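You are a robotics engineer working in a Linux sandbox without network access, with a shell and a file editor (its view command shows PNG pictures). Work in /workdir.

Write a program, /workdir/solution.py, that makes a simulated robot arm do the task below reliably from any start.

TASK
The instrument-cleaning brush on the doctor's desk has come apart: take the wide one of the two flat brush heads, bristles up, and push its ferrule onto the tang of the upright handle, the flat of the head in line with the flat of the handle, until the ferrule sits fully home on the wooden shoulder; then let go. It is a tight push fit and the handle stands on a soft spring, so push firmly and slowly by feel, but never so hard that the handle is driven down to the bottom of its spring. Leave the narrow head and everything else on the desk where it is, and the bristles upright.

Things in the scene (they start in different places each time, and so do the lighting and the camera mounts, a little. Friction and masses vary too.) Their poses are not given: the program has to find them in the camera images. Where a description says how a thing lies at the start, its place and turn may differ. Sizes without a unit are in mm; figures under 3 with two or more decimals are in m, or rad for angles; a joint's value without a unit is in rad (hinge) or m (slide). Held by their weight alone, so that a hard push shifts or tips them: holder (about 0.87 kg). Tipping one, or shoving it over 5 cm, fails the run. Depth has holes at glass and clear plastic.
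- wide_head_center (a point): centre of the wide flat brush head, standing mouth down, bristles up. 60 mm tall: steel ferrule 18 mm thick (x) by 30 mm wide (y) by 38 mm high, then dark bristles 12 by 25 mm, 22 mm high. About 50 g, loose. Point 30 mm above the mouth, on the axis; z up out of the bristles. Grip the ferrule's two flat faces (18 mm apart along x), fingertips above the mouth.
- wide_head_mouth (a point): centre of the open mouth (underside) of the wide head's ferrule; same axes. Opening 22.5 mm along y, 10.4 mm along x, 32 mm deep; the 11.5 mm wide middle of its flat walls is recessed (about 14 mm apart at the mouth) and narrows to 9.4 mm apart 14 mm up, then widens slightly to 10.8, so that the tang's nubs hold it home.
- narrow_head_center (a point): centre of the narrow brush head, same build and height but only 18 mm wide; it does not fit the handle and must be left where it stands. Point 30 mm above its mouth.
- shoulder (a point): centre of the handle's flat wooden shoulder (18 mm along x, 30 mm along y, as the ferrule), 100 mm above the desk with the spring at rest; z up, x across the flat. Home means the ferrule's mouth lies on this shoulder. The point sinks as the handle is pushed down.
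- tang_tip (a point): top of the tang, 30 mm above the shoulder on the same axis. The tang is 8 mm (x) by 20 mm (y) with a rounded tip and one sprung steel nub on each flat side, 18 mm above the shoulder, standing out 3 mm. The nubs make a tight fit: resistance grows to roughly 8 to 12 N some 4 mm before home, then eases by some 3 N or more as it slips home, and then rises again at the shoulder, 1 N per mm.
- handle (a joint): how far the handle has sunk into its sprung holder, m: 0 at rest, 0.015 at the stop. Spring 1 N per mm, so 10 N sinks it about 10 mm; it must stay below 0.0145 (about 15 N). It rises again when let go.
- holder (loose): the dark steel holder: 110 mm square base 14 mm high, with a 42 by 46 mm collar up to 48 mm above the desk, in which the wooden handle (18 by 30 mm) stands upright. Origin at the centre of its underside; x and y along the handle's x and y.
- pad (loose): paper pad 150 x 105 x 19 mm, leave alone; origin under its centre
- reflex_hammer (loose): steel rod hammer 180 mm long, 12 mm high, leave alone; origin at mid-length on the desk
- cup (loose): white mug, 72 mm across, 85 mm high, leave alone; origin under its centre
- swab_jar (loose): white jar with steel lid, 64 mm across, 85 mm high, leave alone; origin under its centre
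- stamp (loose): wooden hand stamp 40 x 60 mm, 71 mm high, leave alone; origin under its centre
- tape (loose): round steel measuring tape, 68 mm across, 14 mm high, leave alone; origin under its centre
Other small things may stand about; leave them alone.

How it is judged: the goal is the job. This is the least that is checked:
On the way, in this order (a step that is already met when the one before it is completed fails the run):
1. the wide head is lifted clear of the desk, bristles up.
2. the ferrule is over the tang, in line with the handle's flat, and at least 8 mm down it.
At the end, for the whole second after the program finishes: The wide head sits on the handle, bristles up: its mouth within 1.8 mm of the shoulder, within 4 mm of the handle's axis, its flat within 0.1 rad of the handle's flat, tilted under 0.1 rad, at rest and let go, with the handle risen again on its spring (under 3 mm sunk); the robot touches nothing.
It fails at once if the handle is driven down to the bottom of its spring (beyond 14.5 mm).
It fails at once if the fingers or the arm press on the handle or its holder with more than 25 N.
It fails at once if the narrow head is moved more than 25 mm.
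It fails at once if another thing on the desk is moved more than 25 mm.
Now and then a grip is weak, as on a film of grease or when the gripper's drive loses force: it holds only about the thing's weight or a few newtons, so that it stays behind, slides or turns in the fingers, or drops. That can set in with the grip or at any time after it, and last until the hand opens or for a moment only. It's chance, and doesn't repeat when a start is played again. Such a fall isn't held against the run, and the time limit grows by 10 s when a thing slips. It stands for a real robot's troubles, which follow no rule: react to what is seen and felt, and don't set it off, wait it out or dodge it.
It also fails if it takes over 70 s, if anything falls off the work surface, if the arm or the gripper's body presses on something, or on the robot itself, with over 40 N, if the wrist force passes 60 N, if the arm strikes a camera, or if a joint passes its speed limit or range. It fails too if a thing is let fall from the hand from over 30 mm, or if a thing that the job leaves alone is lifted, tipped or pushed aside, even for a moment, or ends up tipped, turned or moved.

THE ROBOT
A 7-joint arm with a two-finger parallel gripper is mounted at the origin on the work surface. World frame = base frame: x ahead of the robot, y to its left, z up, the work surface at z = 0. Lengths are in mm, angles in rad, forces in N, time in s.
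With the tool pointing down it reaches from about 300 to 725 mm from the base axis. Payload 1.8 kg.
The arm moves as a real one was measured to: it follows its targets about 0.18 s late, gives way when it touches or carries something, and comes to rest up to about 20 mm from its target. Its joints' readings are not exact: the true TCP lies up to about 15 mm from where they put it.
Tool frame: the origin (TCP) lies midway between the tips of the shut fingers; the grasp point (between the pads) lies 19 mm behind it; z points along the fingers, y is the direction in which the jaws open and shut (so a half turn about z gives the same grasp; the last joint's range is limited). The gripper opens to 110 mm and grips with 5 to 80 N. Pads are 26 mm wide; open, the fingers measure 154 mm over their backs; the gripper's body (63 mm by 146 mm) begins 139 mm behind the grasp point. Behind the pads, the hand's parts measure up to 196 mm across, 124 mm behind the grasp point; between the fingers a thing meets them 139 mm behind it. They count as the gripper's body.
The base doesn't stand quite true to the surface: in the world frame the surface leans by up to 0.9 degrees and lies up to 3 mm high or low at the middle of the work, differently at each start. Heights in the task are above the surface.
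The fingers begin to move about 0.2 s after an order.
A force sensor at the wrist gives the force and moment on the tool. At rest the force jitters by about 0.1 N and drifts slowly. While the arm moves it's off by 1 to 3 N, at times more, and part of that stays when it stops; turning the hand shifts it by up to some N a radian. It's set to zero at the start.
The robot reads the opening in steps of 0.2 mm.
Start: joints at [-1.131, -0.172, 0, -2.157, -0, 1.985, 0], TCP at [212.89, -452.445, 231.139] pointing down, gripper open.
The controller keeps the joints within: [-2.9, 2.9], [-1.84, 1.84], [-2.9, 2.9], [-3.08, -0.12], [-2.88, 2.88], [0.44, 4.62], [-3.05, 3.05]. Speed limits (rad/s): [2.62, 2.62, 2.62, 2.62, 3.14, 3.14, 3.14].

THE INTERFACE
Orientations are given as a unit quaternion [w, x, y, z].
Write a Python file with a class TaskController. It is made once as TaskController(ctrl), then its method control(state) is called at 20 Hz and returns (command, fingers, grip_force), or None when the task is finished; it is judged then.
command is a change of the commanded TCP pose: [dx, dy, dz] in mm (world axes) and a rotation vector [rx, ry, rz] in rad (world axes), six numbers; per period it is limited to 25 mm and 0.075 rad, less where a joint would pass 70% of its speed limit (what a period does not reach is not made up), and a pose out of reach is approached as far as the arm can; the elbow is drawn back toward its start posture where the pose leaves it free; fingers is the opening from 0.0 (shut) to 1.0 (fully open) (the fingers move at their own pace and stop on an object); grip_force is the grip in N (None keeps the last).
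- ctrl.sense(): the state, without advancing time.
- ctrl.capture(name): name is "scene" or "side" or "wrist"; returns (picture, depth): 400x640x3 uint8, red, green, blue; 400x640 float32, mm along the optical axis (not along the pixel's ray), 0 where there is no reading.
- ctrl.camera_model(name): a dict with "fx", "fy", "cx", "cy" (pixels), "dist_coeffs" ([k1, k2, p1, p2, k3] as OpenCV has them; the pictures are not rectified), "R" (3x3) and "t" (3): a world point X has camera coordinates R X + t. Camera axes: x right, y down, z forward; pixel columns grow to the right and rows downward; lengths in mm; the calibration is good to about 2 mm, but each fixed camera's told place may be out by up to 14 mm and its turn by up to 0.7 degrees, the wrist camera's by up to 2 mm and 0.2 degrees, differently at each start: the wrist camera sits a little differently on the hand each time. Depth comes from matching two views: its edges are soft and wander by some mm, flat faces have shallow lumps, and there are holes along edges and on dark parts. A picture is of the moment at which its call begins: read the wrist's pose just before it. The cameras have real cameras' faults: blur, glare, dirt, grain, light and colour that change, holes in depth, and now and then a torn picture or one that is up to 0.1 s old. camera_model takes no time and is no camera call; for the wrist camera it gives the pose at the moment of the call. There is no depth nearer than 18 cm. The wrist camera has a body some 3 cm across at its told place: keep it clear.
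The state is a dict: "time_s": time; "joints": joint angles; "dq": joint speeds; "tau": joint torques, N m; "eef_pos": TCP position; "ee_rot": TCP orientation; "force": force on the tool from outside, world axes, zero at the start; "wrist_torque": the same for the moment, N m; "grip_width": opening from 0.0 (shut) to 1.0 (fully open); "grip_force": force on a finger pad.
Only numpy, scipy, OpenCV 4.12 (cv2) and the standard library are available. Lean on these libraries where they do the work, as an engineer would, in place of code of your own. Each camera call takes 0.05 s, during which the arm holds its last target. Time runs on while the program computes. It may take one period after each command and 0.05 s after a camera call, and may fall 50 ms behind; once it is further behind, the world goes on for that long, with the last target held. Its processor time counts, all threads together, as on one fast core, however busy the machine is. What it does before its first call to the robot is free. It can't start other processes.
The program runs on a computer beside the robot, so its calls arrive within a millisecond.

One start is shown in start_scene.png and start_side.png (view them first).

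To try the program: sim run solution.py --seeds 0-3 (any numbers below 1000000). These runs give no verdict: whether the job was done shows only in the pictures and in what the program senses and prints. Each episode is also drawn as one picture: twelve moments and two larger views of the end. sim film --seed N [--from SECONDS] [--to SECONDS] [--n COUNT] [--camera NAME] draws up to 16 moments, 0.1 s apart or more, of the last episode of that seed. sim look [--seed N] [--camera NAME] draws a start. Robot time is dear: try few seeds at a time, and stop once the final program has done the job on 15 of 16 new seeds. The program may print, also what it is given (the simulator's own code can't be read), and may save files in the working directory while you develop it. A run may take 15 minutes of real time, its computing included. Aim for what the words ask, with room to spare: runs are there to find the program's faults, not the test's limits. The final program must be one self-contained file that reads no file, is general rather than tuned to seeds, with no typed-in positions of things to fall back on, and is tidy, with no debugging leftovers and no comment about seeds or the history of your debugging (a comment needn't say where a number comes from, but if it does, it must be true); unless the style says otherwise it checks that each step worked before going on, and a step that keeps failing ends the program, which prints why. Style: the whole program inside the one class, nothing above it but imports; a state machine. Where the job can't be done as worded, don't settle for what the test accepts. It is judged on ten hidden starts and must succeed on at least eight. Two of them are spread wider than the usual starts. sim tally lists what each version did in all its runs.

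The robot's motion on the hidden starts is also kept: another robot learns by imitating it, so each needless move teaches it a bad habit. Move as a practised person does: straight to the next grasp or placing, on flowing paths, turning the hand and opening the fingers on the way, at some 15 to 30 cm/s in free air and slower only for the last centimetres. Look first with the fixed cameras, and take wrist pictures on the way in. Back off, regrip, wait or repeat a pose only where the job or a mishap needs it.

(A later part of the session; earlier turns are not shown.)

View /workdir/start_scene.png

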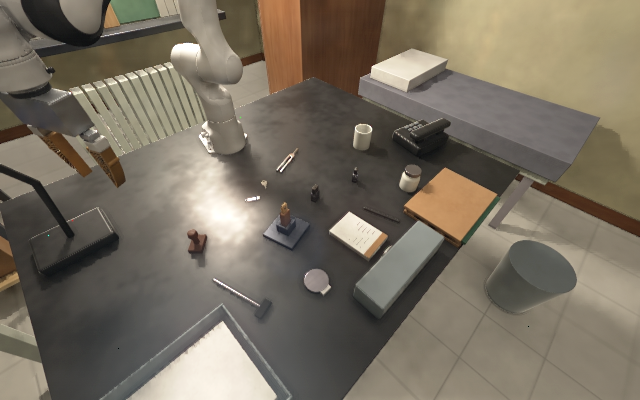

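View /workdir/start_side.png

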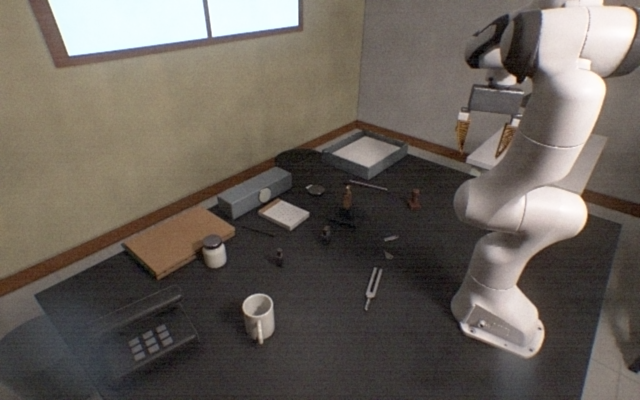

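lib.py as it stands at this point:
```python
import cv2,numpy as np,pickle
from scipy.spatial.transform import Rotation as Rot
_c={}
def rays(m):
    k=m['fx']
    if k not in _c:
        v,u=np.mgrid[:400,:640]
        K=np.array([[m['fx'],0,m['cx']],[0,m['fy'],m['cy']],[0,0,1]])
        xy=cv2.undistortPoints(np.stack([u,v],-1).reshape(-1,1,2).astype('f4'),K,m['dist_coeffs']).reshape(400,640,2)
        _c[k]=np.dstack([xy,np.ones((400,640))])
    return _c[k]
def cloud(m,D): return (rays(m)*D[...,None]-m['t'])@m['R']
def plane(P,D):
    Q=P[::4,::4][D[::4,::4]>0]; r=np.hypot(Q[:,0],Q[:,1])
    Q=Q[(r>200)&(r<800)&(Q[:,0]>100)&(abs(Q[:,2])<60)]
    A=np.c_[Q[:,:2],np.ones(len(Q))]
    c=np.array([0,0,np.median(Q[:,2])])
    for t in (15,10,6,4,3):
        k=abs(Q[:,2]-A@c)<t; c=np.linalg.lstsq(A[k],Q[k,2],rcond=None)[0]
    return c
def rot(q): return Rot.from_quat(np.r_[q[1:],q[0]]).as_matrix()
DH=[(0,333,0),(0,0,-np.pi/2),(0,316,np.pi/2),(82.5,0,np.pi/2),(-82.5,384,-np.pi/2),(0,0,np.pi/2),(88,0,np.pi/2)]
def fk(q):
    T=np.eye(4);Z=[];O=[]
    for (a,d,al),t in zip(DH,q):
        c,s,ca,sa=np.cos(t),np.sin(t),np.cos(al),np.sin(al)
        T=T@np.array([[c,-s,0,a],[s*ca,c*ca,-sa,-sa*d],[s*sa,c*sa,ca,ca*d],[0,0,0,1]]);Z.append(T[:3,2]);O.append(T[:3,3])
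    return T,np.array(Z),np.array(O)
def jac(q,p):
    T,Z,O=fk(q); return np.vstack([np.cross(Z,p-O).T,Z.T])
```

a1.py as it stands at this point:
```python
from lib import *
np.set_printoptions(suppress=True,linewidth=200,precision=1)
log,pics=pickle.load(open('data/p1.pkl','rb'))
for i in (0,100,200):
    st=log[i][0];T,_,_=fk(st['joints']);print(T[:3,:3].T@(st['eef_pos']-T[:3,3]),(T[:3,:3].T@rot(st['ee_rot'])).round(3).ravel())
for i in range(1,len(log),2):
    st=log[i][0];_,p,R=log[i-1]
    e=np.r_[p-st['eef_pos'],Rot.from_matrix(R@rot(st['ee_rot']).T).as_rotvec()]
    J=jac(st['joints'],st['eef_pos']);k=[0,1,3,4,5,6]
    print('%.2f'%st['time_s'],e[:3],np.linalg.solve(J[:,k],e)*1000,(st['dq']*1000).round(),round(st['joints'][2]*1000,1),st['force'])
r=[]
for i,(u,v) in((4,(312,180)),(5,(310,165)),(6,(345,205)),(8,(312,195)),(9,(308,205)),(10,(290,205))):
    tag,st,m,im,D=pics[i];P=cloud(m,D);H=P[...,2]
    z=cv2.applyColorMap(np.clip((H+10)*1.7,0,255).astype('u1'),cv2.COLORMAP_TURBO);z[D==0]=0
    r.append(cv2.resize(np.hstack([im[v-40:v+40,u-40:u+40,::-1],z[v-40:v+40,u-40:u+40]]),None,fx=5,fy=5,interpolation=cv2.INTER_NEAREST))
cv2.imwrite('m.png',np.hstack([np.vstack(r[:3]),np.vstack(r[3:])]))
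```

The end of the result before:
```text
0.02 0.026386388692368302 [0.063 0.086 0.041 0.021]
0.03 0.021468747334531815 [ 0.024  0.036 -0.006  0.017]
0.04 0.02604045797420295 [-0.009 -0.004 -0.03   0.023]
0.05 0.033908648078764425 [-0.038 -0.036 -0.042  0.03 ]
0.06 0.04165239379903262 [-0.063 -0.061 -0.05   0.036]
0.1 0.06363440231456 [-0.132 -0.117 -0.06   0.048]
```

```bash
cd /workdir; cat > arm.py <<'E'
from lib import *
q0=np.array([-1.131,-0.172,0,-2.157,0,1.985,0])
MS=[4.97,.647,3.23,3.59,1.226,1.667,.735+1.2]
COM=np.array([[3.9,2.1,-47.6],[-3.1,-28.7,3.5],[27.5,39.3,-66.5],[-53.2,104.4,27.5],[-12,41,-38.4],[60,-14,-10.5],[4,0,130]])
INE=[.02,.02,.02,.025,.02,.004,.005]
def FK(q):
    T,Z,O=fk(q);p=T[:3,3]+348.3*T[:3,2];return p,T[:3,:3],np.vstack([np.cross(Z,p-O).T/1000,Z.T])
def mass(q):
    T=np.eye(4);Z=[];O=[];M=np.eye(7)*0.15
    for i,((a,d,al),t) in enumerate(zip(DH,q)):
        c,s,ca,sa=np.cos(t),np.sin(t),np.cos(al),np.sin(al)
        T=T@np.array([[c,-s,0,a],[s*ca,c*ca,-sa,-sa*d],[s*sa,c*sa,ca,ca*d],[0,0,0,1]]);Z.append(T[:3,2]);O.append(T[:3,3])
        z=np.array(Z);Jv=np.cross(z,T[:3,:3]@COM[i]+T[:3,3]-np.array(O))/1000
        M[:i+1,:i+1]+=MS[i]*Jv@Jv.T+INE[i]*z@z.T
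    return M
def ikstep(q,p,R,k):
    for it in range(3):
        pp,RR,J=FK(q);e=np.r_[(p-pp)/1000,Rot.from_matrix(R@RR.T).as_rotvec()];Ji=np.linalg.pinv(J)
        q=q+Ji@e-(it==0)*k*(np.eye(7)-Ji@J)[2]*q[2]
    return q
def step(q,v,qa,qb,J,M,P,ext=0,n=5):
    K=np.diag(P['Kq'])+J.T@np.diag(P['Kx'])@J;D=np.diag(P['Dq'])+J.T@np.diag(P['Dx'])@J;h=.05/n
    A=M+h*D+h*h*K;Al=A.tolist();f=(h*P['F']).tolist()
    for s in range(n):
        qd=qa+(qb-qa)*min(1,(s+1)/n/P['ramp'])
        b=(M@v+h*(K@(qd-q)+P['b']+ext)).tolist();x=v.tolist()
        for it in range(12):
            for i in range(7):
                a=Al[i];r=b[i]-(a[0]*x[0]+a[1]*x[1]+a[2]*x[2]+a[3]*x[3]+a[4]*x[4]+a[5]*x[5]+a[6]*x[6])+a[i]*x[i]
                x[i]=(r-f[i] if r>f[i] else r+f[i] if r<-f[i] else 0.)/a[i]
        v=np.array(x);q=q+h*v
    return q,v
def unpack(x):
    e=np.exp(x[:26]);return dict(Kq=e[:7]*[40,30,50,25,35,25,10],Dq=e[7:14]*[4,6,5,5,3,2,1],F=e[14:21]*[.8,.8,.6,1,.6,.3,.3],Kx=np.repeat(e[21:23]*[750,15],3),Dx=np.repeat(e[23:25]*[37,2],3),ramp=e[25],b=x[26:33])
E
cat > a3.py <<'E'
from arm import *
from scipy.optimize import least_squares
from multiprocessing import Pool
np.set_printoptions(suppress=True,linewidth=200,precision=3)
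log,pics=pickle.load(open('data/p1.pkl','rb'))
t=np.array([l[0]['time_s'] for l in log]);Q=np.array([l[0]['joints'] for l in log])
p0,R0,_=FK(q0);dp=p0-log[0][0]['eef_pos'];dR=R0@rot(log[0][0]['ee_rot']).T
Js=[FK(q)[2] for q in Q];Ms=[mass(q) for q in Q]
def qds(k):
    q=q0;o=[]
    for st,p,R in log: q=ikstep(q,p+dp,dR@R,k);o.append(q)
    return np.array(o)
QA,QB=qds(.03),qds(.04)
def res(x):
    P=unpack(x);QD=QA+(QB-QA)*(.5+x[33]);q=Q[0].copy();v=np.zeros(7);r=[];pr=q0
    for i in range(len(log)-1):
        for j in range(int(round((t[i+1]-t[i])/.05))):
            q,v=step(q,v,pr,QD[i],Js[i],Ms[i],P);pr=QD[i]
        e=q-Q[i+1];r.append(np.r_[e*300,(Js[i]@e)[:3]*1000])
    return np.r_[np.ravel(r),x*1.5]
def jf(x):
    r=pool.map(res,[x]+[x+.02*e for e in np.eye(34)]);return ((np.array(r[1:])-r[0])/.02).T
pool=Pool(4)
x=np.zeros(34);x[25]=-.3;print(res(x)[:-34].reshape(-1,10).std(0))
s=least_squares(res,x,jf,max_nfev=14,loss='soft_l1');print(s.fun[:-34].reshape(-1,10).std(0),unpack(s.x),s.x[33]);np.save('arm.npy',s.x)
E
time OMP_NUM_THREADS=1 python3 a3.py
```

```text
[ 4.987  2.918  3.916  3.488  4.027  3.511 11.415  5.925  9.004  3.942]
[1.324 0.597 1.709 0.538 0.439 0.57  0.706 0.941 1.298 1.086] {'Kq': array([ 43.451,  29.384, 157.414,  15.419,  25.83 ,  37.388,  10.805]), 'Dq': array([ 6.377,  4.947, 14.166,  3.673,  6.68 ,  4.854,  1.592]), 'F': array([0.837, 0.781, 2.974, 0.63 , 0.795, 0.845, 0.523]), 'Kx': array([164.958, 164.958, 164.958,  13.211,  13.211,  13.211]), 'Dx': array([17.546, 17.546, 17.546,  2.067,  2.067,  2.067]), 'ramp': np.float64(69.82141704404695), 'b': array([ 0.265,  0.61 , -0.013, -0.662, -0.004,  0.238, -0.01 ])} 0.8403233703051091

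real	0m8.749s
user	0m28.459s
sys	0m0.163s
```

```bash
cd /workdir; python3 - <<'E'
s=open('arm.py').read()
s=s.replace("def step(q,v,qa,qb,J,M,P,ext=0,n=5):","def step(q,v,hist,J,M,P,ext=0,n=5):")
s=s.replace("qd=qa+(qb-qa)*min(1,(s+1)/n/P['ramp'])","u=min(max(0,1-(s+1)/n+P['ramp']-.5),3.9);k=int(u);qd=hist[-1-k]+(hist[-2-k]-hist[-1-k])*(u-k)")
open('arm.py','w').write(s)
s=open('a3.py').read()
s=s.replace("pr=q0","pr=[q0]*5").replace("q,v=step(q,v,pr,QD[i],Js[i],Ms[i],P);pr=QD[i]","pr.append(QD[i]);q,v=step(q,v,pr,Js[i],Ms[i],P)").replace("x*1.5","x*3").replace("=14","=30").replace("-.3","0")
open('a3.py','w').write(s)
E
time OMP_NUM_THREADS=1 python3 a3.py
```

```text
[4.656 2.129 3.744 2.253 3.913 3.25  7.983 4.534 7.201 3.198]
[1.276 0.597 1.708 0.554 0.418 0.564 0.672 0.895 1.3   1.109] {'Kq': array([ 45.688,  31.676, 158.182,  21.11 ,  22.751,  38.375,  16.147]), 'Dq': array([ 5.677,  4.974, 11.57 ,  4.285,  4.676,  4.201,  2.039]), 'F': array([0.907, 0.853, 2.969, 0.767, 0.85 , 0.906, 0.707]), 'Kx': array([190.221, 190.221, 190.221,  17.085,  17.085,  17.085]), 'Dx': array([18.006, 18.006, 18.006,  2.412,  2.412,  2.412]), 'ramp': np.float64(1.47556277639353), 'b': array([ 0.311,  0.712,  0.012, -0.827, -0.015,  0.223, -0.024])} 0.8346568936289668

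real	0m12.693s
user	0m41.527s
sys	0m0.108s
```

```bash
cd /workdir; cat > s1.py <<'E'
from arm import *
from multiprocessing import Pool
np.set_printoptions(suppress=True,linewidth=200,precision=2)
X=np.load('arm.npy')
KQ=np.array([45,32,60,22,25,36,14.]);KX=np.repeat([200,16.],3);DQ=np.array([5.5,5,6,4.3,4.5,4.2,1.8]);DX=np.repeat([18,2.4],3);FR=np.array([.9,.85,.9,.77,.85,.9,.62])
def yawR(y): return np.array([[np.cos(y),np.sin(y),0],[np.sin(y),-np.cos(y),0],[0,0,-1]])
def mj(u): u=np.clip(u,0,1);return u**3*(10-15*u+6*u*u)
def trial(a):
    seed,g=a;rng=np.random.default_rng(seed);x=X.copy()
    if seed%2: x[2]=x[9]=0.2;x[16]=.5
    x[:26]+=rng.normal(0,.12,26);x[26:33]+=rng.normal(0,.2,7)*[1,1,.5,1,.3,.3,.1];P=unpack(x)
    A=np.array([rng.uniform(430,620),rng.uniform(50,250),12]);B=np.array([rng.uniform(420,600),rng.uniform(-150,0),160]);ya,yb=rng.uniform(-1,1,2)
    q=ikstep(q0,A,yawR(ya),0)
    for i in range(30): q=ikstep(q,A,yawR(ya),.5)
    qd=q.copy();hist=[qd]*5;v=np.zeros(7);cp,cR=A.copy(),yawR(ya);sh=rng.normal(0,1,3);side=yawR(yb)[:,0]*-25
    def ref(t):
        p=A+(B+side-A)*np.r_[mj((t-.3)/1.7),mj((t-.3)/1.7),mj(t/1.3)]+(sh-side)*mj((t-2.)/.8)
        s=max(t-2.4,0);p[2]-=15*(s-.3*(1-np.exp(-s/.3)))
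        return p,yawR(ya+(yb-ya)*mj((t-.3)/1.7))
    I=np.zeros(6);E=[]
    for i in range(100):
        t=i*.05;p,R,J=FK(q);Ji=np.linalg.pinv(J);pr,Rr=ref(t);pa,Ra=ref(t+g['lead']);pb,Rb=ref(t+g['lead']+.05)
        e=np.r_[(pr-p)/1000,Rot.from_matrix(Rr@R.T).as_rotvec()];E.append(e*1000)
        vr=np.r_[(pb-pa)/1000,Rot.from_matrix(Rb@Ra.T).as_rotvec()]/.05
        w=Ji@(vr+g['lam']*e)-.75*(np.eye(7)-Ji@J)[2]*q[2]
        K=np.diag(KQ)+J.T@(KX[:,None]*J);D=np.diag(DQ)+J.T@(DX[:,None]*J)
        tau=g['f']*FR*np.clip(w/g['eps'],-1,1)+D@Ji@vr
        lim=np.repeat([.002,.01],3)
        I+=g['ki']*.05*np.clip(e,-lim,lim)
        o=J@np.linalg.solve(K,tau)+g['kp']*e+I
        qd=ikstep(qd,pa+o[:3]*1000,Rot.from_rotvec(o[3:]).as_matrix()@Ra,.04);hist.append(qd)
        q,v=step(q,v,hist,J,mass(q),P)
    E=np.array(E)
    if g.get('v'): print(E[::3])
    return np.linalg.norm(E[:45,:3],axis=1).max(),np.linalg.norm(E[62:72,:2],axis=1).max(),np.linalg.norm(E[72:,:2],axis=1).max(),abs(E[62:,2]).max(),np.linalg.norm(E[62:,3:],axis=1).max()
if __name__=='__main__':
  pool=Pool(4);b=dict(lead=.05,lam=4,f=.8,eps=.006,ki=3,kp=.6)
  for ch in [{},{'f':0},{'f':0,'kp':1.5,'ki':8},{'f':.6},{'f':1},{'eps':.003},{'eps':.012},{'ki':1.5},{'ki':6},{'kp':1.2},{'kp':1.2,'ki':6},{'kp':1.8,'ki':6,'f':.6},{'kp':1.2,'ki':6,'f':.6},{'lam':8},{'lam':2},{'lead':.025},{'lead':.075}]:
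    r=np.array(pool.map(trial,[(s,{**b,**ch}) for s in range(24)]));print(ch,r.mean(0),r.max(0))
E
time OMP_NUM_THREADS=1 python3 s1.py
```

```text
{} [449.74 302.78 370.56 280.94 909.91] [1571.28 1182.19 1424.23 1114.19 3139.49]
{'f': 0} [449.05 295.27 368.11 321.88 904.9 ] [1617.7  1254.76 1531.17 1236.48 3139.39]
{'f': 0, 'kp': 1.5, 'ki': 8} [426.07 337.07 374.8  305.55 900.37] [1613.86 1424.68 1550.24 1149.38 3122.5 ]
{'f': 0.6} [428.83 319.56 344.03 308.59 899.24] [1541.34 1187.   1399.68 1189.95 3119.55]
{'f': 1} [427.76 331.92 341.81 282.54 908.46] [1565.21 1474.69 1396.93 1238.69 3129.54]
{'eps': 0.003} [449.74 302.81 370.5  282.33 907.57] [1571.28 1182.19 1424.23 1114.19 3139.49]
{'eps': 0.012} [449.73 302.81 370.5  285.73 911.61] [1571.28 1182.19 1424.23 1114.19 3139.49]
{'ki': 1.5} [439.48 308.23 347.5  306.79 911.13] [1612.82 1250.21 1507.2  1229.86 3136.8 ]
{'ki': 6} [448.23 298.37 338.87 307.63 912.25] [1625.69 1252.93 1479.1  1207.27 3137.83]
{'kp': 1.2} [453.87 323.58 363.87 300.06 906.61] [1677.5  1496.55 1484.22 1218.93 3135.22]
{'kp': 1.2, 'ki': 6} [446.09 347.16 374.79 312.78 906.63] [1568.78 1504.79 1480.52 1222.53 3138.74]
{'kp': 1.8, 'ki': 6, 'f': 0.6} [436.53 348.51 377.34 291.09 915.83] [1561.25 1570.81 1480.07 1240.97 3134.26]
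{'kp': 1.2, 'ki': 6, 'f': 0.6} [431.11 326.91 355.8  300.45 912.34] [1582.25 1312.8  1465.06 1162.44 3139.52]
{'lam': 8} [432.75 333.04 397.31 264.79 911.6 ] [1636.66 1326.96 1546.87 1048.82 3139.62]
{'lam': 2} [434.44 325.09 374.69 302.66 905.65] [1644.96 1287.86 1612.28 1163.91 3129.28]
{'lead': 0.025} [401.83 326.76 379.83 279.65 912.59] [1497.41 1247.37 1389.86 1104.93 3138.59]
{'lead': 0.075} [439.74 375.58 392.52 314.31 904.83] [1629.08 1430.04 1471.87 1167.73 3139.6 ]

real	0m13.471s
user	0m52.021s
sys	0m0.063s
```

```bash
cd /workdir; sed -i 's/q=ikstep(q0,A,yawR(ya),0)/q=np.array([0.3,.2,0,-2.,0,2.2,0.3-ya])/' s1.py; time OMP_NUM_THREADS=1 python3 s1.py
```

```text
{} [20.08  2.03  0.98  1.67  4.04] [25.83  3.22  1.96  3.    8.36]
{'f': 0} [24.75  3.6   2.02  4.   12.84] [31.52  5.99  3.55  5.93 23.1 ]
{'f': 0, 'kp': 1.5, 'ki': 8} [18.1   4.8   4.25  4.66 10.99] [21.71 10.66  9.48  8.91 25.6 ]
{'f': 0.6} [21.31  2.36  1.04  2.04  5.61] [27.2   3.52  1.86  3.51  8.81]
{'f': 1} [18.83  1.7   0.91  1.46  3.45] [24.48  3.24  1.85  3.2   5.77]
{'eps': 0.003} [20.09  2.01  0.99  1.65  3.98] [25.84  3.21  2.08  2.99  8.14]
{'eps': 0.012} [20.09  2.11  0.98  1.71  4.08] [25.87  3.22  1.6   3.05  8.45]
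{'ki': 1.5} [20.59  1.68  0.82  1.35  4.45] [26.53  3.11  1.89  2.73  8.54]
{'ki': 6} [19.13  2.61  1.96  2.17  5.86] [24.51  4.29  3.51  4.02  9.64]
{'kp': 1.2} [16.58  2.23  1.49  2.11  4.5 ] [20.36  5.24  4.    3.82  9.42]
{'kp': 1.2, 'ki': 6} [15.96  2.82  2.49  3.21  6.88] [19.52  6.11  5.37  6.09 17.09]
{'kp': 1.8, 'ki': 6, 'f': 0.6} [14.91  4.04  4.03  3.9   9.2 ] [18.13 10.44  9.16  6.17 21.95]
{'kp': 1.2, 'ki': 6, 'f': 0.6} [17.    3.11  2.39  3.36  6.97] [20.54  6.17  5.2   5.85 18.35]
{'lam': 8} [20.06  2.03  0.95  1.73  4.06] [25.88  3.4   1.59  2.82  7.42]
{'lam': 2} [20.11  2.13  1.01  1.67  4.1 ] [25.83  3.24  1.87  3.43  8.61]
{'lead': 0.025} [23.88  2.15  1.02  1.8   4.3 ] [30.44  3.37  1.81  3.2   8.98]
{'lead': 0.075} [16.43  1.95  0.96  1.6   4.03] [21.59  3.03  1.92  2.86  7.67]

real	0m13.610s
user	0m52.387s
sys	0m0.086s
```

```bash
cd /workdir; python3 - <<'E'
s=open('s1.py').read()
s=s.replace("I=np.zeros(6);E=[]","I=np.zeros(6);E=[];vp=np.zeros(6)")
s=s.replace("+D@Ji@vr\n","+D@Ji@vr+g['m']*(0.15*np.eye(7)+J.T@(np.repeat([g['mm'],0],3)[:,None]*J))@Ji@(vr-vp)/.05;vp=vr\n")
s=s.replace("I+=g['ki']*.05*np.clip(e,-lim,lim)","I+=g['ki']*.05*np.clip(e,-lim,lim)/(1+(np.linalg.norm(vr[:3])/g['vs'])**2)")
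s=s.replace("pa,Ra=ref(t+g['lead']);pb,Rb=ref(t+g['lead']+.05)","pa,Ra=ref(t+g['lead']-.05);pb,Rb=ref(t+g['lead'])")
s=s.replace("pa+o[:3]*1000,Rot.from_rotvec(o[3:]).as_matrix()@Ra","pb+o[:3]*1000,Rot.from_rotvec(o[3:]).as_matrix()@Rb")
s=s[:s.index("  pool=Pool")]+"""  pool=Pool(4);b=dict(lead=.1,lam=4,f=.9,eps=.006,ki=2,kp=.6,m=1,mm=4,vs=.06)
  for ch in [{},{'m':0},{'mm':2},{'mm':7},{'lead':.125},{'lead':.15},{'vs':1},{'vs':.02},{'f':.7},{'f':1.1},{'eps':.003},{'eps':.012},{'ki':1},{'ki':3.5},{'kp':1.2},{'kp':.2},{'lam':8},{'lam':2}]:
    r=np.array(pool.map(trial,[(s,{**b,**ch}) for s in range(24)]));print(ch,r.mean(0),r.max(0))
"""
open('s1.py','w').write(s)
E
time OMP_NUM_THREADS=1 python3 s1.py
```

```text
{} [10.24  1.26  0.63  1.05  2.72] [14.8   3.02  1.25  2.72  6.32]
{'m': 0} [15.21  1.55  0.88  1.35  3.79] [20.03  2.91  1.62  3.89  7.45]
{'mm': 2} [12.28  1.33  0.69  1.14  2.9 ] [16.98  2.41  1.22  3.25  5.  ]
{'mm': 7} [8.   1.33 0.57 1.08 2.88] [12.27  3.65  1.33  2.49  6.91]
{'lead': 0.125} [7.96 1.16 0.59 0.98 2.6 ] [13.11  2.99  1.21  2.5   6.3 ]
{'lead': 0.15} [9.16 1.14 0.59 1.07 2.63] [17.02  2.92  1.22  2.09  6.39]
{'vs': 1} [9.97 1.49 0.65 1.24 3.07] [14.42  3.75  1.69  2.56  7.17]
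{'vs': 0.02} [10.36  1.18  0.75  1.34  2.79] [14.97  2.55  1.51  3.61  5.14]
{'f': 0.7} [11.29  1.27  0.66  1.37  3.8 ] [16.05  3.2   1.36  2.52  7.67]
{'f': 1.1} [9.18 1.27 0.75 1.75 4.15] [13.77  2.48  1.93  4.64  7.19]
{'eps': 0.003} [10.25  1.24  0.62  1.06  2.63] [14.85  3.01  1.22  2.82  5.86]
{'eps': 0.012} [10.24  1.27  0.65  1.09  3.01] [14.85  3.03  1.32  2.78  6.12]
{'ki': 1} [10.32  1.17  0.8   1.51  2.85] [14.9   2.82  1.85  3.52  5.31]
{'ki': 3.5} [10.13  1.63  0.79  1.48  3.35] [14.63  3.24  1.47  2.64  6.37]
{'kp': 1.2} [8.67 1.31 0.93 1.51 2.95] [12.27  2.56  2.02  4.29  6.39]
{'kp': 0.2} [11.97  1.32  0.63  1.19  3.39] [17.87  3.76  1.8   2.85  7.75]
{'lam': 8} [10.23  1.3   0.81  1.27  3.19] [14.86  2.87  1.89  3.01  5.92]
{'lam': 2} [10.24  1.34  0.71  1.21  2.83] [14.8   3.45  1.27  3.4   5.68]

real	0m14.482s
user	0m56.279s
sys	0m0.074s
```

```bash
cd /workdir; cat > v1.py <<'E'
from lib import *
np.set_printoptions(suppress=True,linewidth=200,precision=2)
log,pics=pickle.load(open('data/p1.pkl','rb'))
HOLD=[(55,55,0,14),(21,23,14,48),(9,15,48,100),(4,10,100,130)];HEAD=[(9,15,0,38),(6,12.5,38,60)]
def proj(m,X):
    K=np.array([[m['fx'],0,m['cx']],[0,m['fy'],m['cy']],[0,0,1]])
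    return cv2.projectPoints(X.reshape(-1,3)@m['R'].T+m['t'],np.zeros(3),np.zeros(3),K,m['dist_coeffs'])[0].reshape(-1,2)
def draw(im,m,o,R,boxes,w=40,S=8,zc=None):
    c=proj(m,o+R[:,2]*(zc or boxes[-1][3]-15))[0].round().astype(int)
    I=cv2.resize(cv2.getRectSubPix(im[...,::-1].copy(),(2*w+1,2*w+1),tuple(c.astype(float))),None,fx=S,fy=S,interpolation=cv2.INTER_CUBIC)
    for a,b,z0,z1 in boxes:
        for z,col in((z0,(255,128,0)),(z1,(0,255,0))):
            X=np.array([[a,b,z],[-a,b,z],[-a,-b,z],[a,-b,z]])@R.T+o
            cv2.polylines(I,[((proj(m,X)-c+w+.5)*S-.5).round().astype('i4')],True,col,1)
    return I
if __name__=='__main__':
  r=[]
  for i in (3,4,5,6,8,9,10):
    tag,st,m,im,D=pics[i];P=cloud(m,D);c=plane(P,D);H=P[...,2]-P[...,:2]@c[:2]-c[2]
    g,top,B=((435,-103),130,HOLD) if i<7 else((605,214),60,HEAD)
    k=(D>0)&(np.hypot(P[...,0]-g[0],P[...,1]-g[1])<30)&(abs(H-top)<6);n=np.r_[-c[:2],1]
    Q=P[k]-np.outer(H[k],n);o=Q.mean(0);e,v=np.linalg.eigh(np.cov(Q[:,:2].T));yaw=np.arctan(v[1,0]/v[0,0]);print(tag,o,yaw,np.sqrt(12*e),np.percentile(H[k],[50,80]))
    R=(Rot.from_rotvec(np.cross([0,0,1],n))*Rot.from_rotvec([0,0,yaw])).as_matrix()
    r.append(draw(im,m,o,R,B))
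  cv2.imwrite('m.png',np.vstack([np.hstack(r[1:4]),np.hstack(r[4:])]))
E
python3 v1.py
```

View /workdir/m.png

```text
h230m [ 434.06 -113.86    5.59] 0.5828030775890828 [ 7.36 18.19] [128.26 129.47]
h230 [ 435.03 -113.88    5.84] 0.6369547151844549 [ 6.84 17.7 ] [128.06 129.25]
h150 [ 434.93 -109.29    5.68] 0.6130609211531283 [ 7.59 17.61] [128.66 129.79]
h150r [ 432.82 -110.05    5.53] 0.6276832595361687 [ 8.76 19.38] [128.68 129.84]
w160 [612.61 209.34   4.45] -0.6505829839351633 [12.28 23.46] [60.23 60.94]
w100 [611.72 211.15   4.37] -0.6762995824658361 [12.01 23.75] [60.37 61.11]
w100r [613.7  211.32   4.56] -0.6025900062169375 [12.68 23.2 ] [60.24 61.05]
```

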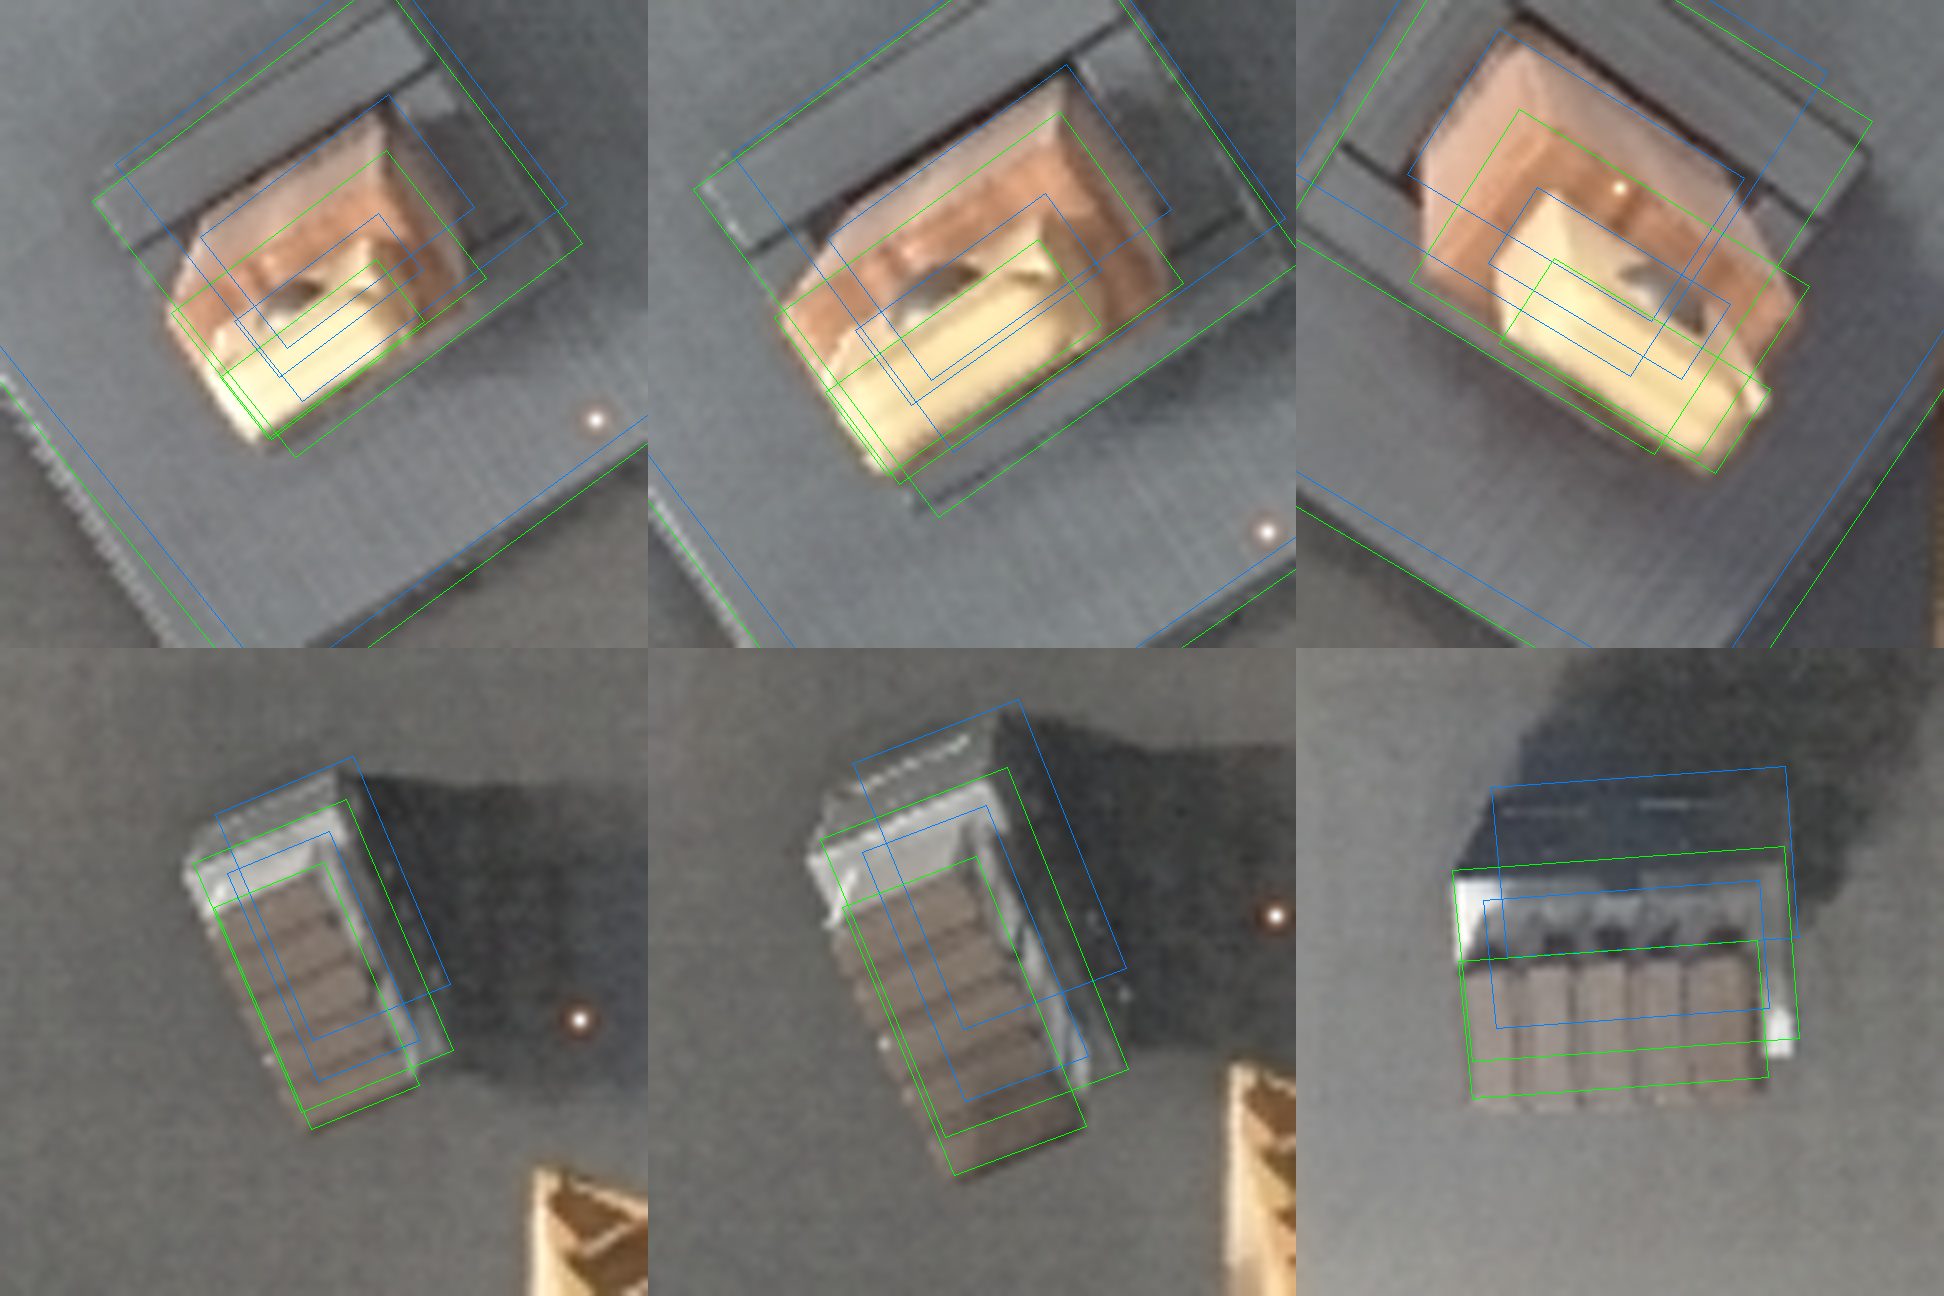

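```bash
cd /workdir; cat > vis.py <<'E'
from types import SimpleNamespace
import cv2
import numpy as np
from scipy.spatial.transform import Rotation
class V:
    HOLDER = ((55, 55, 14), (21, 23, 48), (9, 15, 100))
    HEAD = ((9, 15, 38), (6, 12.5, 60))
    def __init__(self): self.rays={}
    @staticmethod
    def turn(v): return Rotation.from_rotvec(v).as_matrix()
    def upright(self,up,yaw): return self.turn(np.cross([0, 0, 1], up)) @ self.turn([0, 0, yaw])
    def view(self,name,m,rgb,depth):
        K = np.array([[m["fx"], 0, m["cx"]], [0, m["fy"], m["cy"]], [0, 0, 1]])
        if name not in self.rays:
            v,u=np.mgrid[:400,:640]
            xy=cv2.undistortPoints(np.dstack([u,v]).reshape(-1,1,2).astype('f4'),K,m['dist_coeffs']).reshape(400,640,2)
            self.rays[name]=np.dstack([xy,np.ones((400,640),'f4')])
        R=np.array(m['R']);eye=-R.T@m['t']
        pts=cv2.transform(self.rays[name]*depth[...,None],np.c_[R.T,eye])
        q=pts[::5,::5][depth[::5,::5]>0].astype(float)
        q=q[(np.hypot(q[:,0],q[:,1])<800)&(q[:,0]>150)&(abs(q[:,2])<50)]
        A=np.c_[q[:,:2],np.ones(len(q))];c=np.array([0,0,np.percentile(q[:,2],35)])
        for t in (12,8,5,3,2):
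            k=abs(q[:,2]-A@c)<t;c=np.linalg.lstsq(A[k],q[k,2],rcond=None)[0]
        up=np.r_[-c[:2],1];up/=np.linalg.norm(up)
        h=pts@up.astype('f4')-np.float32(c[2]*up[2]);h[depth==0]=np.nan
        return SimpleNamespace(K=K,dist=m['dist_coeffs'],R=R,eye=eye,rgb=rgb,depth=depth,pts=pts,height=h,up=up,level=c[2]*up[2],m=m)
    def project(self,v,X):
        return cv2.projectPoints((X.reshape(-1,3)-v.eye)@v.R.T,np.zeros(3),np.zeros(3),v.K,v.dist)[0].reshape(X.shape[:-1]+(2,))
    def rim(self,boxes):
        P=[];N=[];I=[]
        for b,(hx,hy,z) in enumerate(boxes):
            for n,half,span in (((1,0),hx,hy),((-1,0),hx,hy),((0,1),hy,hx),((0,-1),hy,hx)):
                n=np.array(n+(0,),float);t=np.cross([0,0,1],n)
                for s in np.linspace(1.5-span,span-1.5,16*int(np.ceil(span/14))).reshape(-1,16):
                    P.append(n*half+[0,0,z]+np.outer(s,t));N.append(n);I.append(b)
        return np.array(P),np.array(N),np.array(I)
    def profiles(self,v,o,R,P,N,img,reach):
        X=P@R.T+o;uv=self.project(v,X);n=N@R.T
        t=uv[:,-1]-uv[:,0];nn=np.c_[-t[:,1],t[:,0]]/np.linalg.norm(t,axis=1)[:,None]
        mid=X.mean(1);d=self.project(v,mid[:,None]+np.eye(3))-self.project(v,mid)[:,None]
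        g=np.einsum('eij,ej->ei',d,nn);sg=np.sign((g*n).sum(1))[:,None];g*=sg;nn*=sg
        s=np.arange(-reach,reach+.1,.5)
        grid=(uv[:,:,None]+nn[:,None,None]*s[:,None]).astype('f4').reshape(-1,len(s),2)
        pr=cv2.remap(img,grid,None,cv2.INTER_LINEAR).reshape(len(P),16,len(s),-1)
        near=cv2.remap(v.near,uv.astype('f4'),None,cv2.INTER_NEAREST)
        seen=near>(X-v.eye)@v.R[2]-10
        return s,pr,seen,g,X
    def prep(self,v):
        d=cv2.morphologyEx(v.depth,cv2.MORPH_CLOSE,np.ones((5,5),'u1'))
        v.near=cv2.erode(np.where(v.depth>0,v.depth,d),np.ones((3,3),'u1'));v.col=np.sqrt(v.rgb.astype('f4'))
    def base_fit(self,v,o,yaw):
        P,N,_=self.rim(self.HOLDER[:1]);img=np.clip(v.height,0,14)
        for reach in (16,8,4):
            R=self.upright(v.up,yaw);Q=P.copy();Q[((v.eye-o)@R@N.T)>55,:,2]=7
            s,pr,seen,g,X=self.profiles(v,o,R,Q,N,img,reach);pr=np.nan_to_num(pr[...,0],nan=7)
            ok=seen&(pr[...,0]>10)&(pr[...,-1]<4)
            off=(pr/14).sum(2)*.5-reach-.25
            J=np.dstack([np.broadcast_to((g@R[:,:2])[:,None],(len(g),16,2)),(np.cross(v.up,X-o)*g[:,None]).sum(2)])[ok];off=off[ok]
            w=np.ones(len(off))
            for _ in range(4):
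                x=np.linalg.solve((J.T*w)@J+np.diag([.05,.05,50]),(J.T*w)@off);r=off-J@x;w=1/(1+(r/1.5)**2)
            o=o+R[:,:2]@x[:2];yaw+=x[2]
        self.dbg=(ok.sum(),np.mean(r),np.std(r))
        return o,yaw
    def edge_fit(self,v,o,R,boxes,sig,pivot,wts):
        P,N,I=self.rim(boxes)
        s,pr,seen,g,X=self.profiles(v,o,R,P,N,v.col,7);c=o+R[:,2]*pivot
        k=seen.sum(1)>=4;pr,seen,g,X,I,N=pr[k],seen[k],g[k],X[k],I[k],N[k]
        w=seen/seen.sum(1)[:,None];pr=np.einsum('en,ensc->esc',w,pr);mid=np.einsum('en,enc->ec',w,X)
        resp=np.linalg.norm(pr[:,2:]-pr[:,:-2],axis=2);s=s[1:-1]
        resp=cv2.GaussianBlur(resp,(5,1),.9)
        J=np.c_[g@R,np.cross(mid-c,g)@R];cnt=np.sqrt(seen.mean(1))*np.array(wts)[I]
        a=np.arange(-2.5,2.6,.25);D=np.dstack(np.meshgrid(a,a)).reshape(-1,2)
        idx=np.clip(np.rint((D@J[:,:2].T-s[0])*2).astype(int),0,len(s)-1);e=np.arange(len(J))
        sc=resp/(resp.max(1)[:,None]+.5)
        x=np.r_[D[np.argmax(sc[e,idx]@cnt-.03*(D**2).sum(1))],0,0,0,0]
        peak=np.zeros_like(resp,bool);peak[:,1:-1]=(resp[:,1:-1]>=resp[:,:-2])&(resp[:,1:-1]>resp[:,2:])
        for _ in range(5):
            i=np.clip(np.argmax(peak*resp*np.exp(-.5*((s-(J@x)[:,None])/1.0)**2),1),1,len(s)-2)
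            l,m,r=resp[e,i-1],resp[e,i],resp[e,i+1];off=s[i]+.25*(r-l)/np.maximum(2*m-l-r,1e-6)
            w=cnt*m/(m+.5)/(1+((off-J@x)/.7)**2)/.4**2
            Hs=(J.T*w)@J+np.diag(1/np.array(sig)**2);x=np.linalg.solve(Hs,(J.T*w)@off)
        self.dbg2=[(int(i),n[:2].astype(int).tolist(),round(float(r),2),round(float(mm),1)) for i,n,r,mm in zip(I,N,(off-J@x)/np.linalg.norm(g,axis=1),m)]
        R2=R@self.turn(x[3:]);return c+R@x[:3]-R2[:,2]*pivot,R2,np.sqrt(np.diag(np.linalg.inv(Hs)))
E
cat > v2.py <<'E'
from v1 import *
from vis import V
import time
S=V();r=[]
for i in (2,3,4,5,6,8,9,10,11,12,13,14):
    tag,st,m,im,D=pics[i];t0=time.time();v=S.view('wrist',m,im,D);S.prep(v);P,H=v.pts,v.height
    g,top,B=((435,-103),130,HOLD) if i<7 else((605,214),60,HEAD)
    k=(np.hypot(P[...,0]-g[0],P[...,1]-g[1])<40)&(abs(H-top)<6)
    Q=P[k]-np.outer(H[k],v.up);o=Q.mean(0);e,w=np.linalg.eigh(np.cov(Q[:,:2].T));yaw=np.arctan(w[1,0]/w[0,0]);print(tag,o,round(yaw,3),end=' ')
    if i<7:
        o,yaw=S.base_fit(v,o,yaw);print(o,round(yaw,3),np.array(S.dbg),end=' ')
        o,R,sd=S.edge_fit(v,o,S.upright(v.up,yaw),S.HOLDER,[2,2,.5,.002,.002,.01],100,[.4,.6,1])
    else:
        R=S.upright(v.up,yaw)
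        for _ in range(2):o,R,sd=S.edge_fit(v,o,R,S.HEAD,[2,2,.3,.002,.002,.08],50,[1,1])
    print(o,round(np.arctan2(R[1,0],R[0,0]),3),sd,round(time.time()-t0,3));print('     ',[d for d in S.dbg2 if d[0] or i>7])
    r.append(draw(im,m,o,R,B))
cv2.imwrite('m.png',np.vstack([np.hstack(r[2:5]),np.hstack(r[5:8])]))
E
OMP_NUM_THREADS=1 python3 v2.py
```

View /workdir/m.png

```text
h230m [ 429.63 -115.65    3.35] 0.529 [ 429.61 -113.1     3.28] 0.538 [223.    -0.45   0.64] [ 430.29 -111.31    3.12] 0.537 [0.27 0.33 0.49 0.   0.   0.01] 0.038
      [(1, [1, 0], -0.32, 0.3), (1, [1, 0], 0.88, 0.2), (1, [-1, 0], 0.26, 1.4), (1, [-1, 0], -0.01, 0.6), (1, [0, 1], -2.51, 0.5), (1, [0, -1], 1.41, 0.1), (1, [0, -1], 0.51, 1.3), (2, [1, 0], -1.52, 0.8), (2, [-1, 0], 0.2, 1.1), (2, [-1, 0], 1.36, 0.2), (2, [0, 1], 0.27, 1.3), (2, [0, -1], -0.55, 0.7)]
h230m [ 434.06 -113.85    5.69] 0.578 [ 433.36 -113.19    5.68] 0.542 [242.    -0.22   0.66] [ 434.8  -111.7     5.56] 0.543 [0.27 0.26 0.49 0.   0.   0.01] 0.013
      [(1, [1, 0], 2.01, 0.3), (1, [1, 0], -0.89, 0.1), (1, [-1, 0], 0.69, 0.6), (1, [-1, 0], 1.09, 1.0), (1, [0, 1], 0.01, 0.3), (1, [0, -1], 0.17, 0.4), (1, [0, -1], -0.75, 1.0), (2, [1, 0], 2.26, 3.2), (2, [1, 0], 1.98, 1.9), (2, [-1, 0], 0.41, 2.5), (2, [-1, 0], 0.44, 0.6), (2, [0, 1], -0.05, 2.6), (2, [0, -1], -0.08, 0.4)]
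h230 [ 435.04 -113.87    5.89] 0.637 [ 434.1  -113.06    5.88] 0.54 [246.    -0.55   0.58] [ 431.77 -113.71    5.84] 0.539 [0.26 0.25 0.49 0.   0.   0.01] 0.011
      [(1, [1, 0], 0.82, 1.1), (1, [1, 0], 0.89, 0.9), (1, [-1, 0], -3.01, 1.0), (1, [0, 1], 0.18, 0.5), (1, [0, -1], 1.49, 0.8), (1, [0, -1], -0.89, 1.1), (2, [1, 0], -1.26, 0.2), (2, [1, 0], -0.28, 0.3), (2, [-1, 0], -0.24, 1.3), (2, [0, 1], -0.11, 3.3), (2, [0, -1], -0.17, 0.6)]
h150 [ 434.9  -109.29    5.74] 0.613 [ 434.41 -109.      5.73] 0.544 [243.    -0.64   0.69] [ 436.3  -108.05    5.73] 0.547 [0.28 0.21 0.47 0.   0.   0.01] 0.01
      [(1, [1, 0], 1.4, 0.3), (1, [1, 0], -0.55, 0.2), (1, [-1, 0], 1.25, 1.0), (1, [-1, 0], 1.59, 1.6), (1, [0, 1], 0.33, 0.7), (1, [0, -1], 0.57, 1.3), (1, [0, -1], 0.6, 1.1), (2, [1, 0], 1.61, 5.0), (2, [1, 0], 1.68, 2.4), (2, [-1, 0], 0.91, 1.4), (2, [0, 1], 0.03, 3.0), (2, [0, -1], -0.55, 0.8)]
h150r [ 433.63 -110.83    5.6 ] 0.732 [ 433.02 -110.74    5.6 ] 0.545 [235.    -0.62   0.59] [ 431.09 -112.07    5.47] 0.546 [0.21 0.24 0.47 0.   0.   0.01] 0.01
      [(1, [1, 0], 0.9, 1.3), (1, [1, 0], 0.82, 1.0), (1, [-1, 0], 1.19, 0.2), (1, [-1, 0], 1.79, 0.4), (1, [0, 1], -0.83, 0.4), (1, [0, 1], -0.22, 0.5), (1, [0, -1], -0.49, 1.6), (2, [1, 0], 1.57, 0.4), (2, [1, 0], 0.1, 0.4), (2, [-1, 0], -0.1, 1.5), (2, [0, 1], -0.06, 0.4), (2, [0, -1], -0.23, 1.1)]
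w160 [612.61 209.37   4.45] -0.647 [611.61 209.52   4.47] -0.614 [0.22 0.23 0.3  0.   0.   0.03] 0.009
      [(0, [1, 0], -0.01, 1.0), (0, [1, 0], 0.06, 2.1), (0, [-1, 0], 0.07, 3.3), (0, [0, 1], 0.04, 2.1), (1, [1, 0], 0.37, 1.1), (1, [-1, 0], 0.71, 1.0), (1, [0, 1], 0.11, 2.8), (1, [0, -1], 0.21, 0.9)]
w100 [611.1  211.68   4.37] 0.366 [614.07 211.47   4.42] 0.33 [0.28 0.28 0.3  0.   0.   0.04] 0.009
      [(0, [1, 0], 0.33, 0.3), (0, [1, 0], 0.27, 0.3), (0, [-1, 0], -0.15, 0.2), (0, [0, 1], -0.91, 0.8), (0, [0, -1], -1.18, 0.2), (1, [1, 0], -0.35, 0.3), (1, [-1, 0], 0.45, 0.3), (1, [0, 1], 0.54, 0.6), (1, [0, -1], 0.2, 0.8)]
w100r [613.46 211.83   4.57] -0.496 [612.88 212.03   4.55] -0.621 [0.22 0.22 0.3  0.   0.   0.03] 0.008
      [(0, [1, 0], -0.36, 0.9), (0, [1, 0], 0.19, 2.2), (0, [0, 1], 0.24, 3.7), (0, [0, -1], -0.9, 0.7), (1, [1, 0], 0.03, 1.2), (1, [-1, 0], 0.46, 0.1), (1, [0, 1], -0.57, 0.7), (1, [0, -1], 0.05, 2.4)]
w100c [613.   210.37   4.59] -0.727 [612.99 212.36   4.57] -0.618 [0.19 0.2  0.3  0.   0.   0.03] 0.009
      [(0, [1, 0], -0.0, 1.4), (0, [1, 0], 0.04, 2.1), (0, [0, 1], -0.03, 3.7), (0, [0, -1], -0.31, 1.8), (1, [1, 0], -0.06, 1.7), (1, [-1, 0], -0.06, 0.3), (1, [0, 1], 0.09, 0.6), (1, [0, -1], 0.28, 3.4)]
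step3 [612.99 210.52   4.54] -0.704 [613.05 212.29   4.54] -0.619 [0.19 0.2  0.3  0.   0.   0.03] 0.008
      [(0, [1, 0], 0.01, 1.5), (0, [1, 0], 0.03, 2.4), (0, [0, 1], -0.03, 2.9), (0, [0, -1], -0.32, 1.6), (1, [1, 0], -0.08, 1.7), (1, [-1, 0], -0.09, 0.3), (1, [0, 1], 0.08, 0.6), (1, [0, -1], 0.27, 3.2)]
step3 [612.79 210.8    4.52] -0.616 [613.04 212.27   4.52] -0.617 [0.19 0.19 0.3  0.   0.   0.03] 0.008
      [(0, [1, 0], 0.02, 2.0), (0, [1, 0], 0.01, 2.7), (0, [0, 1], -0.05, 2.2), (0, [0, -1], -0.2, 2.0), (1, [1, 0], -0.01, 1.9), (1, [-1, 0], 0.05, 0.3), (1, [0, 1], 0.19, 0.6), (1, [0, -1], 0.26, 3.1)]
step3 [614.14 211.7    4.6 ] -0.595 [612.94 212.33   4.57] -0.63 [0.2  0.19 0.3  0.   0.   0.03] 0.008
      [(0, [1, 0], 0.01, 1.0), (0, [1, 0], 0.02, 2.0), (0, [0, 1], 0.04, 2.6), (0, [0, -1], -0.34, 1.9), (1, [1, 0], 0.07, 1.7), (1, [-1, 0], 0.37, 0.3), (1, [0, 1], -0.66, 0.7), (1, [0, -1], 0.06, 3.2)]
```

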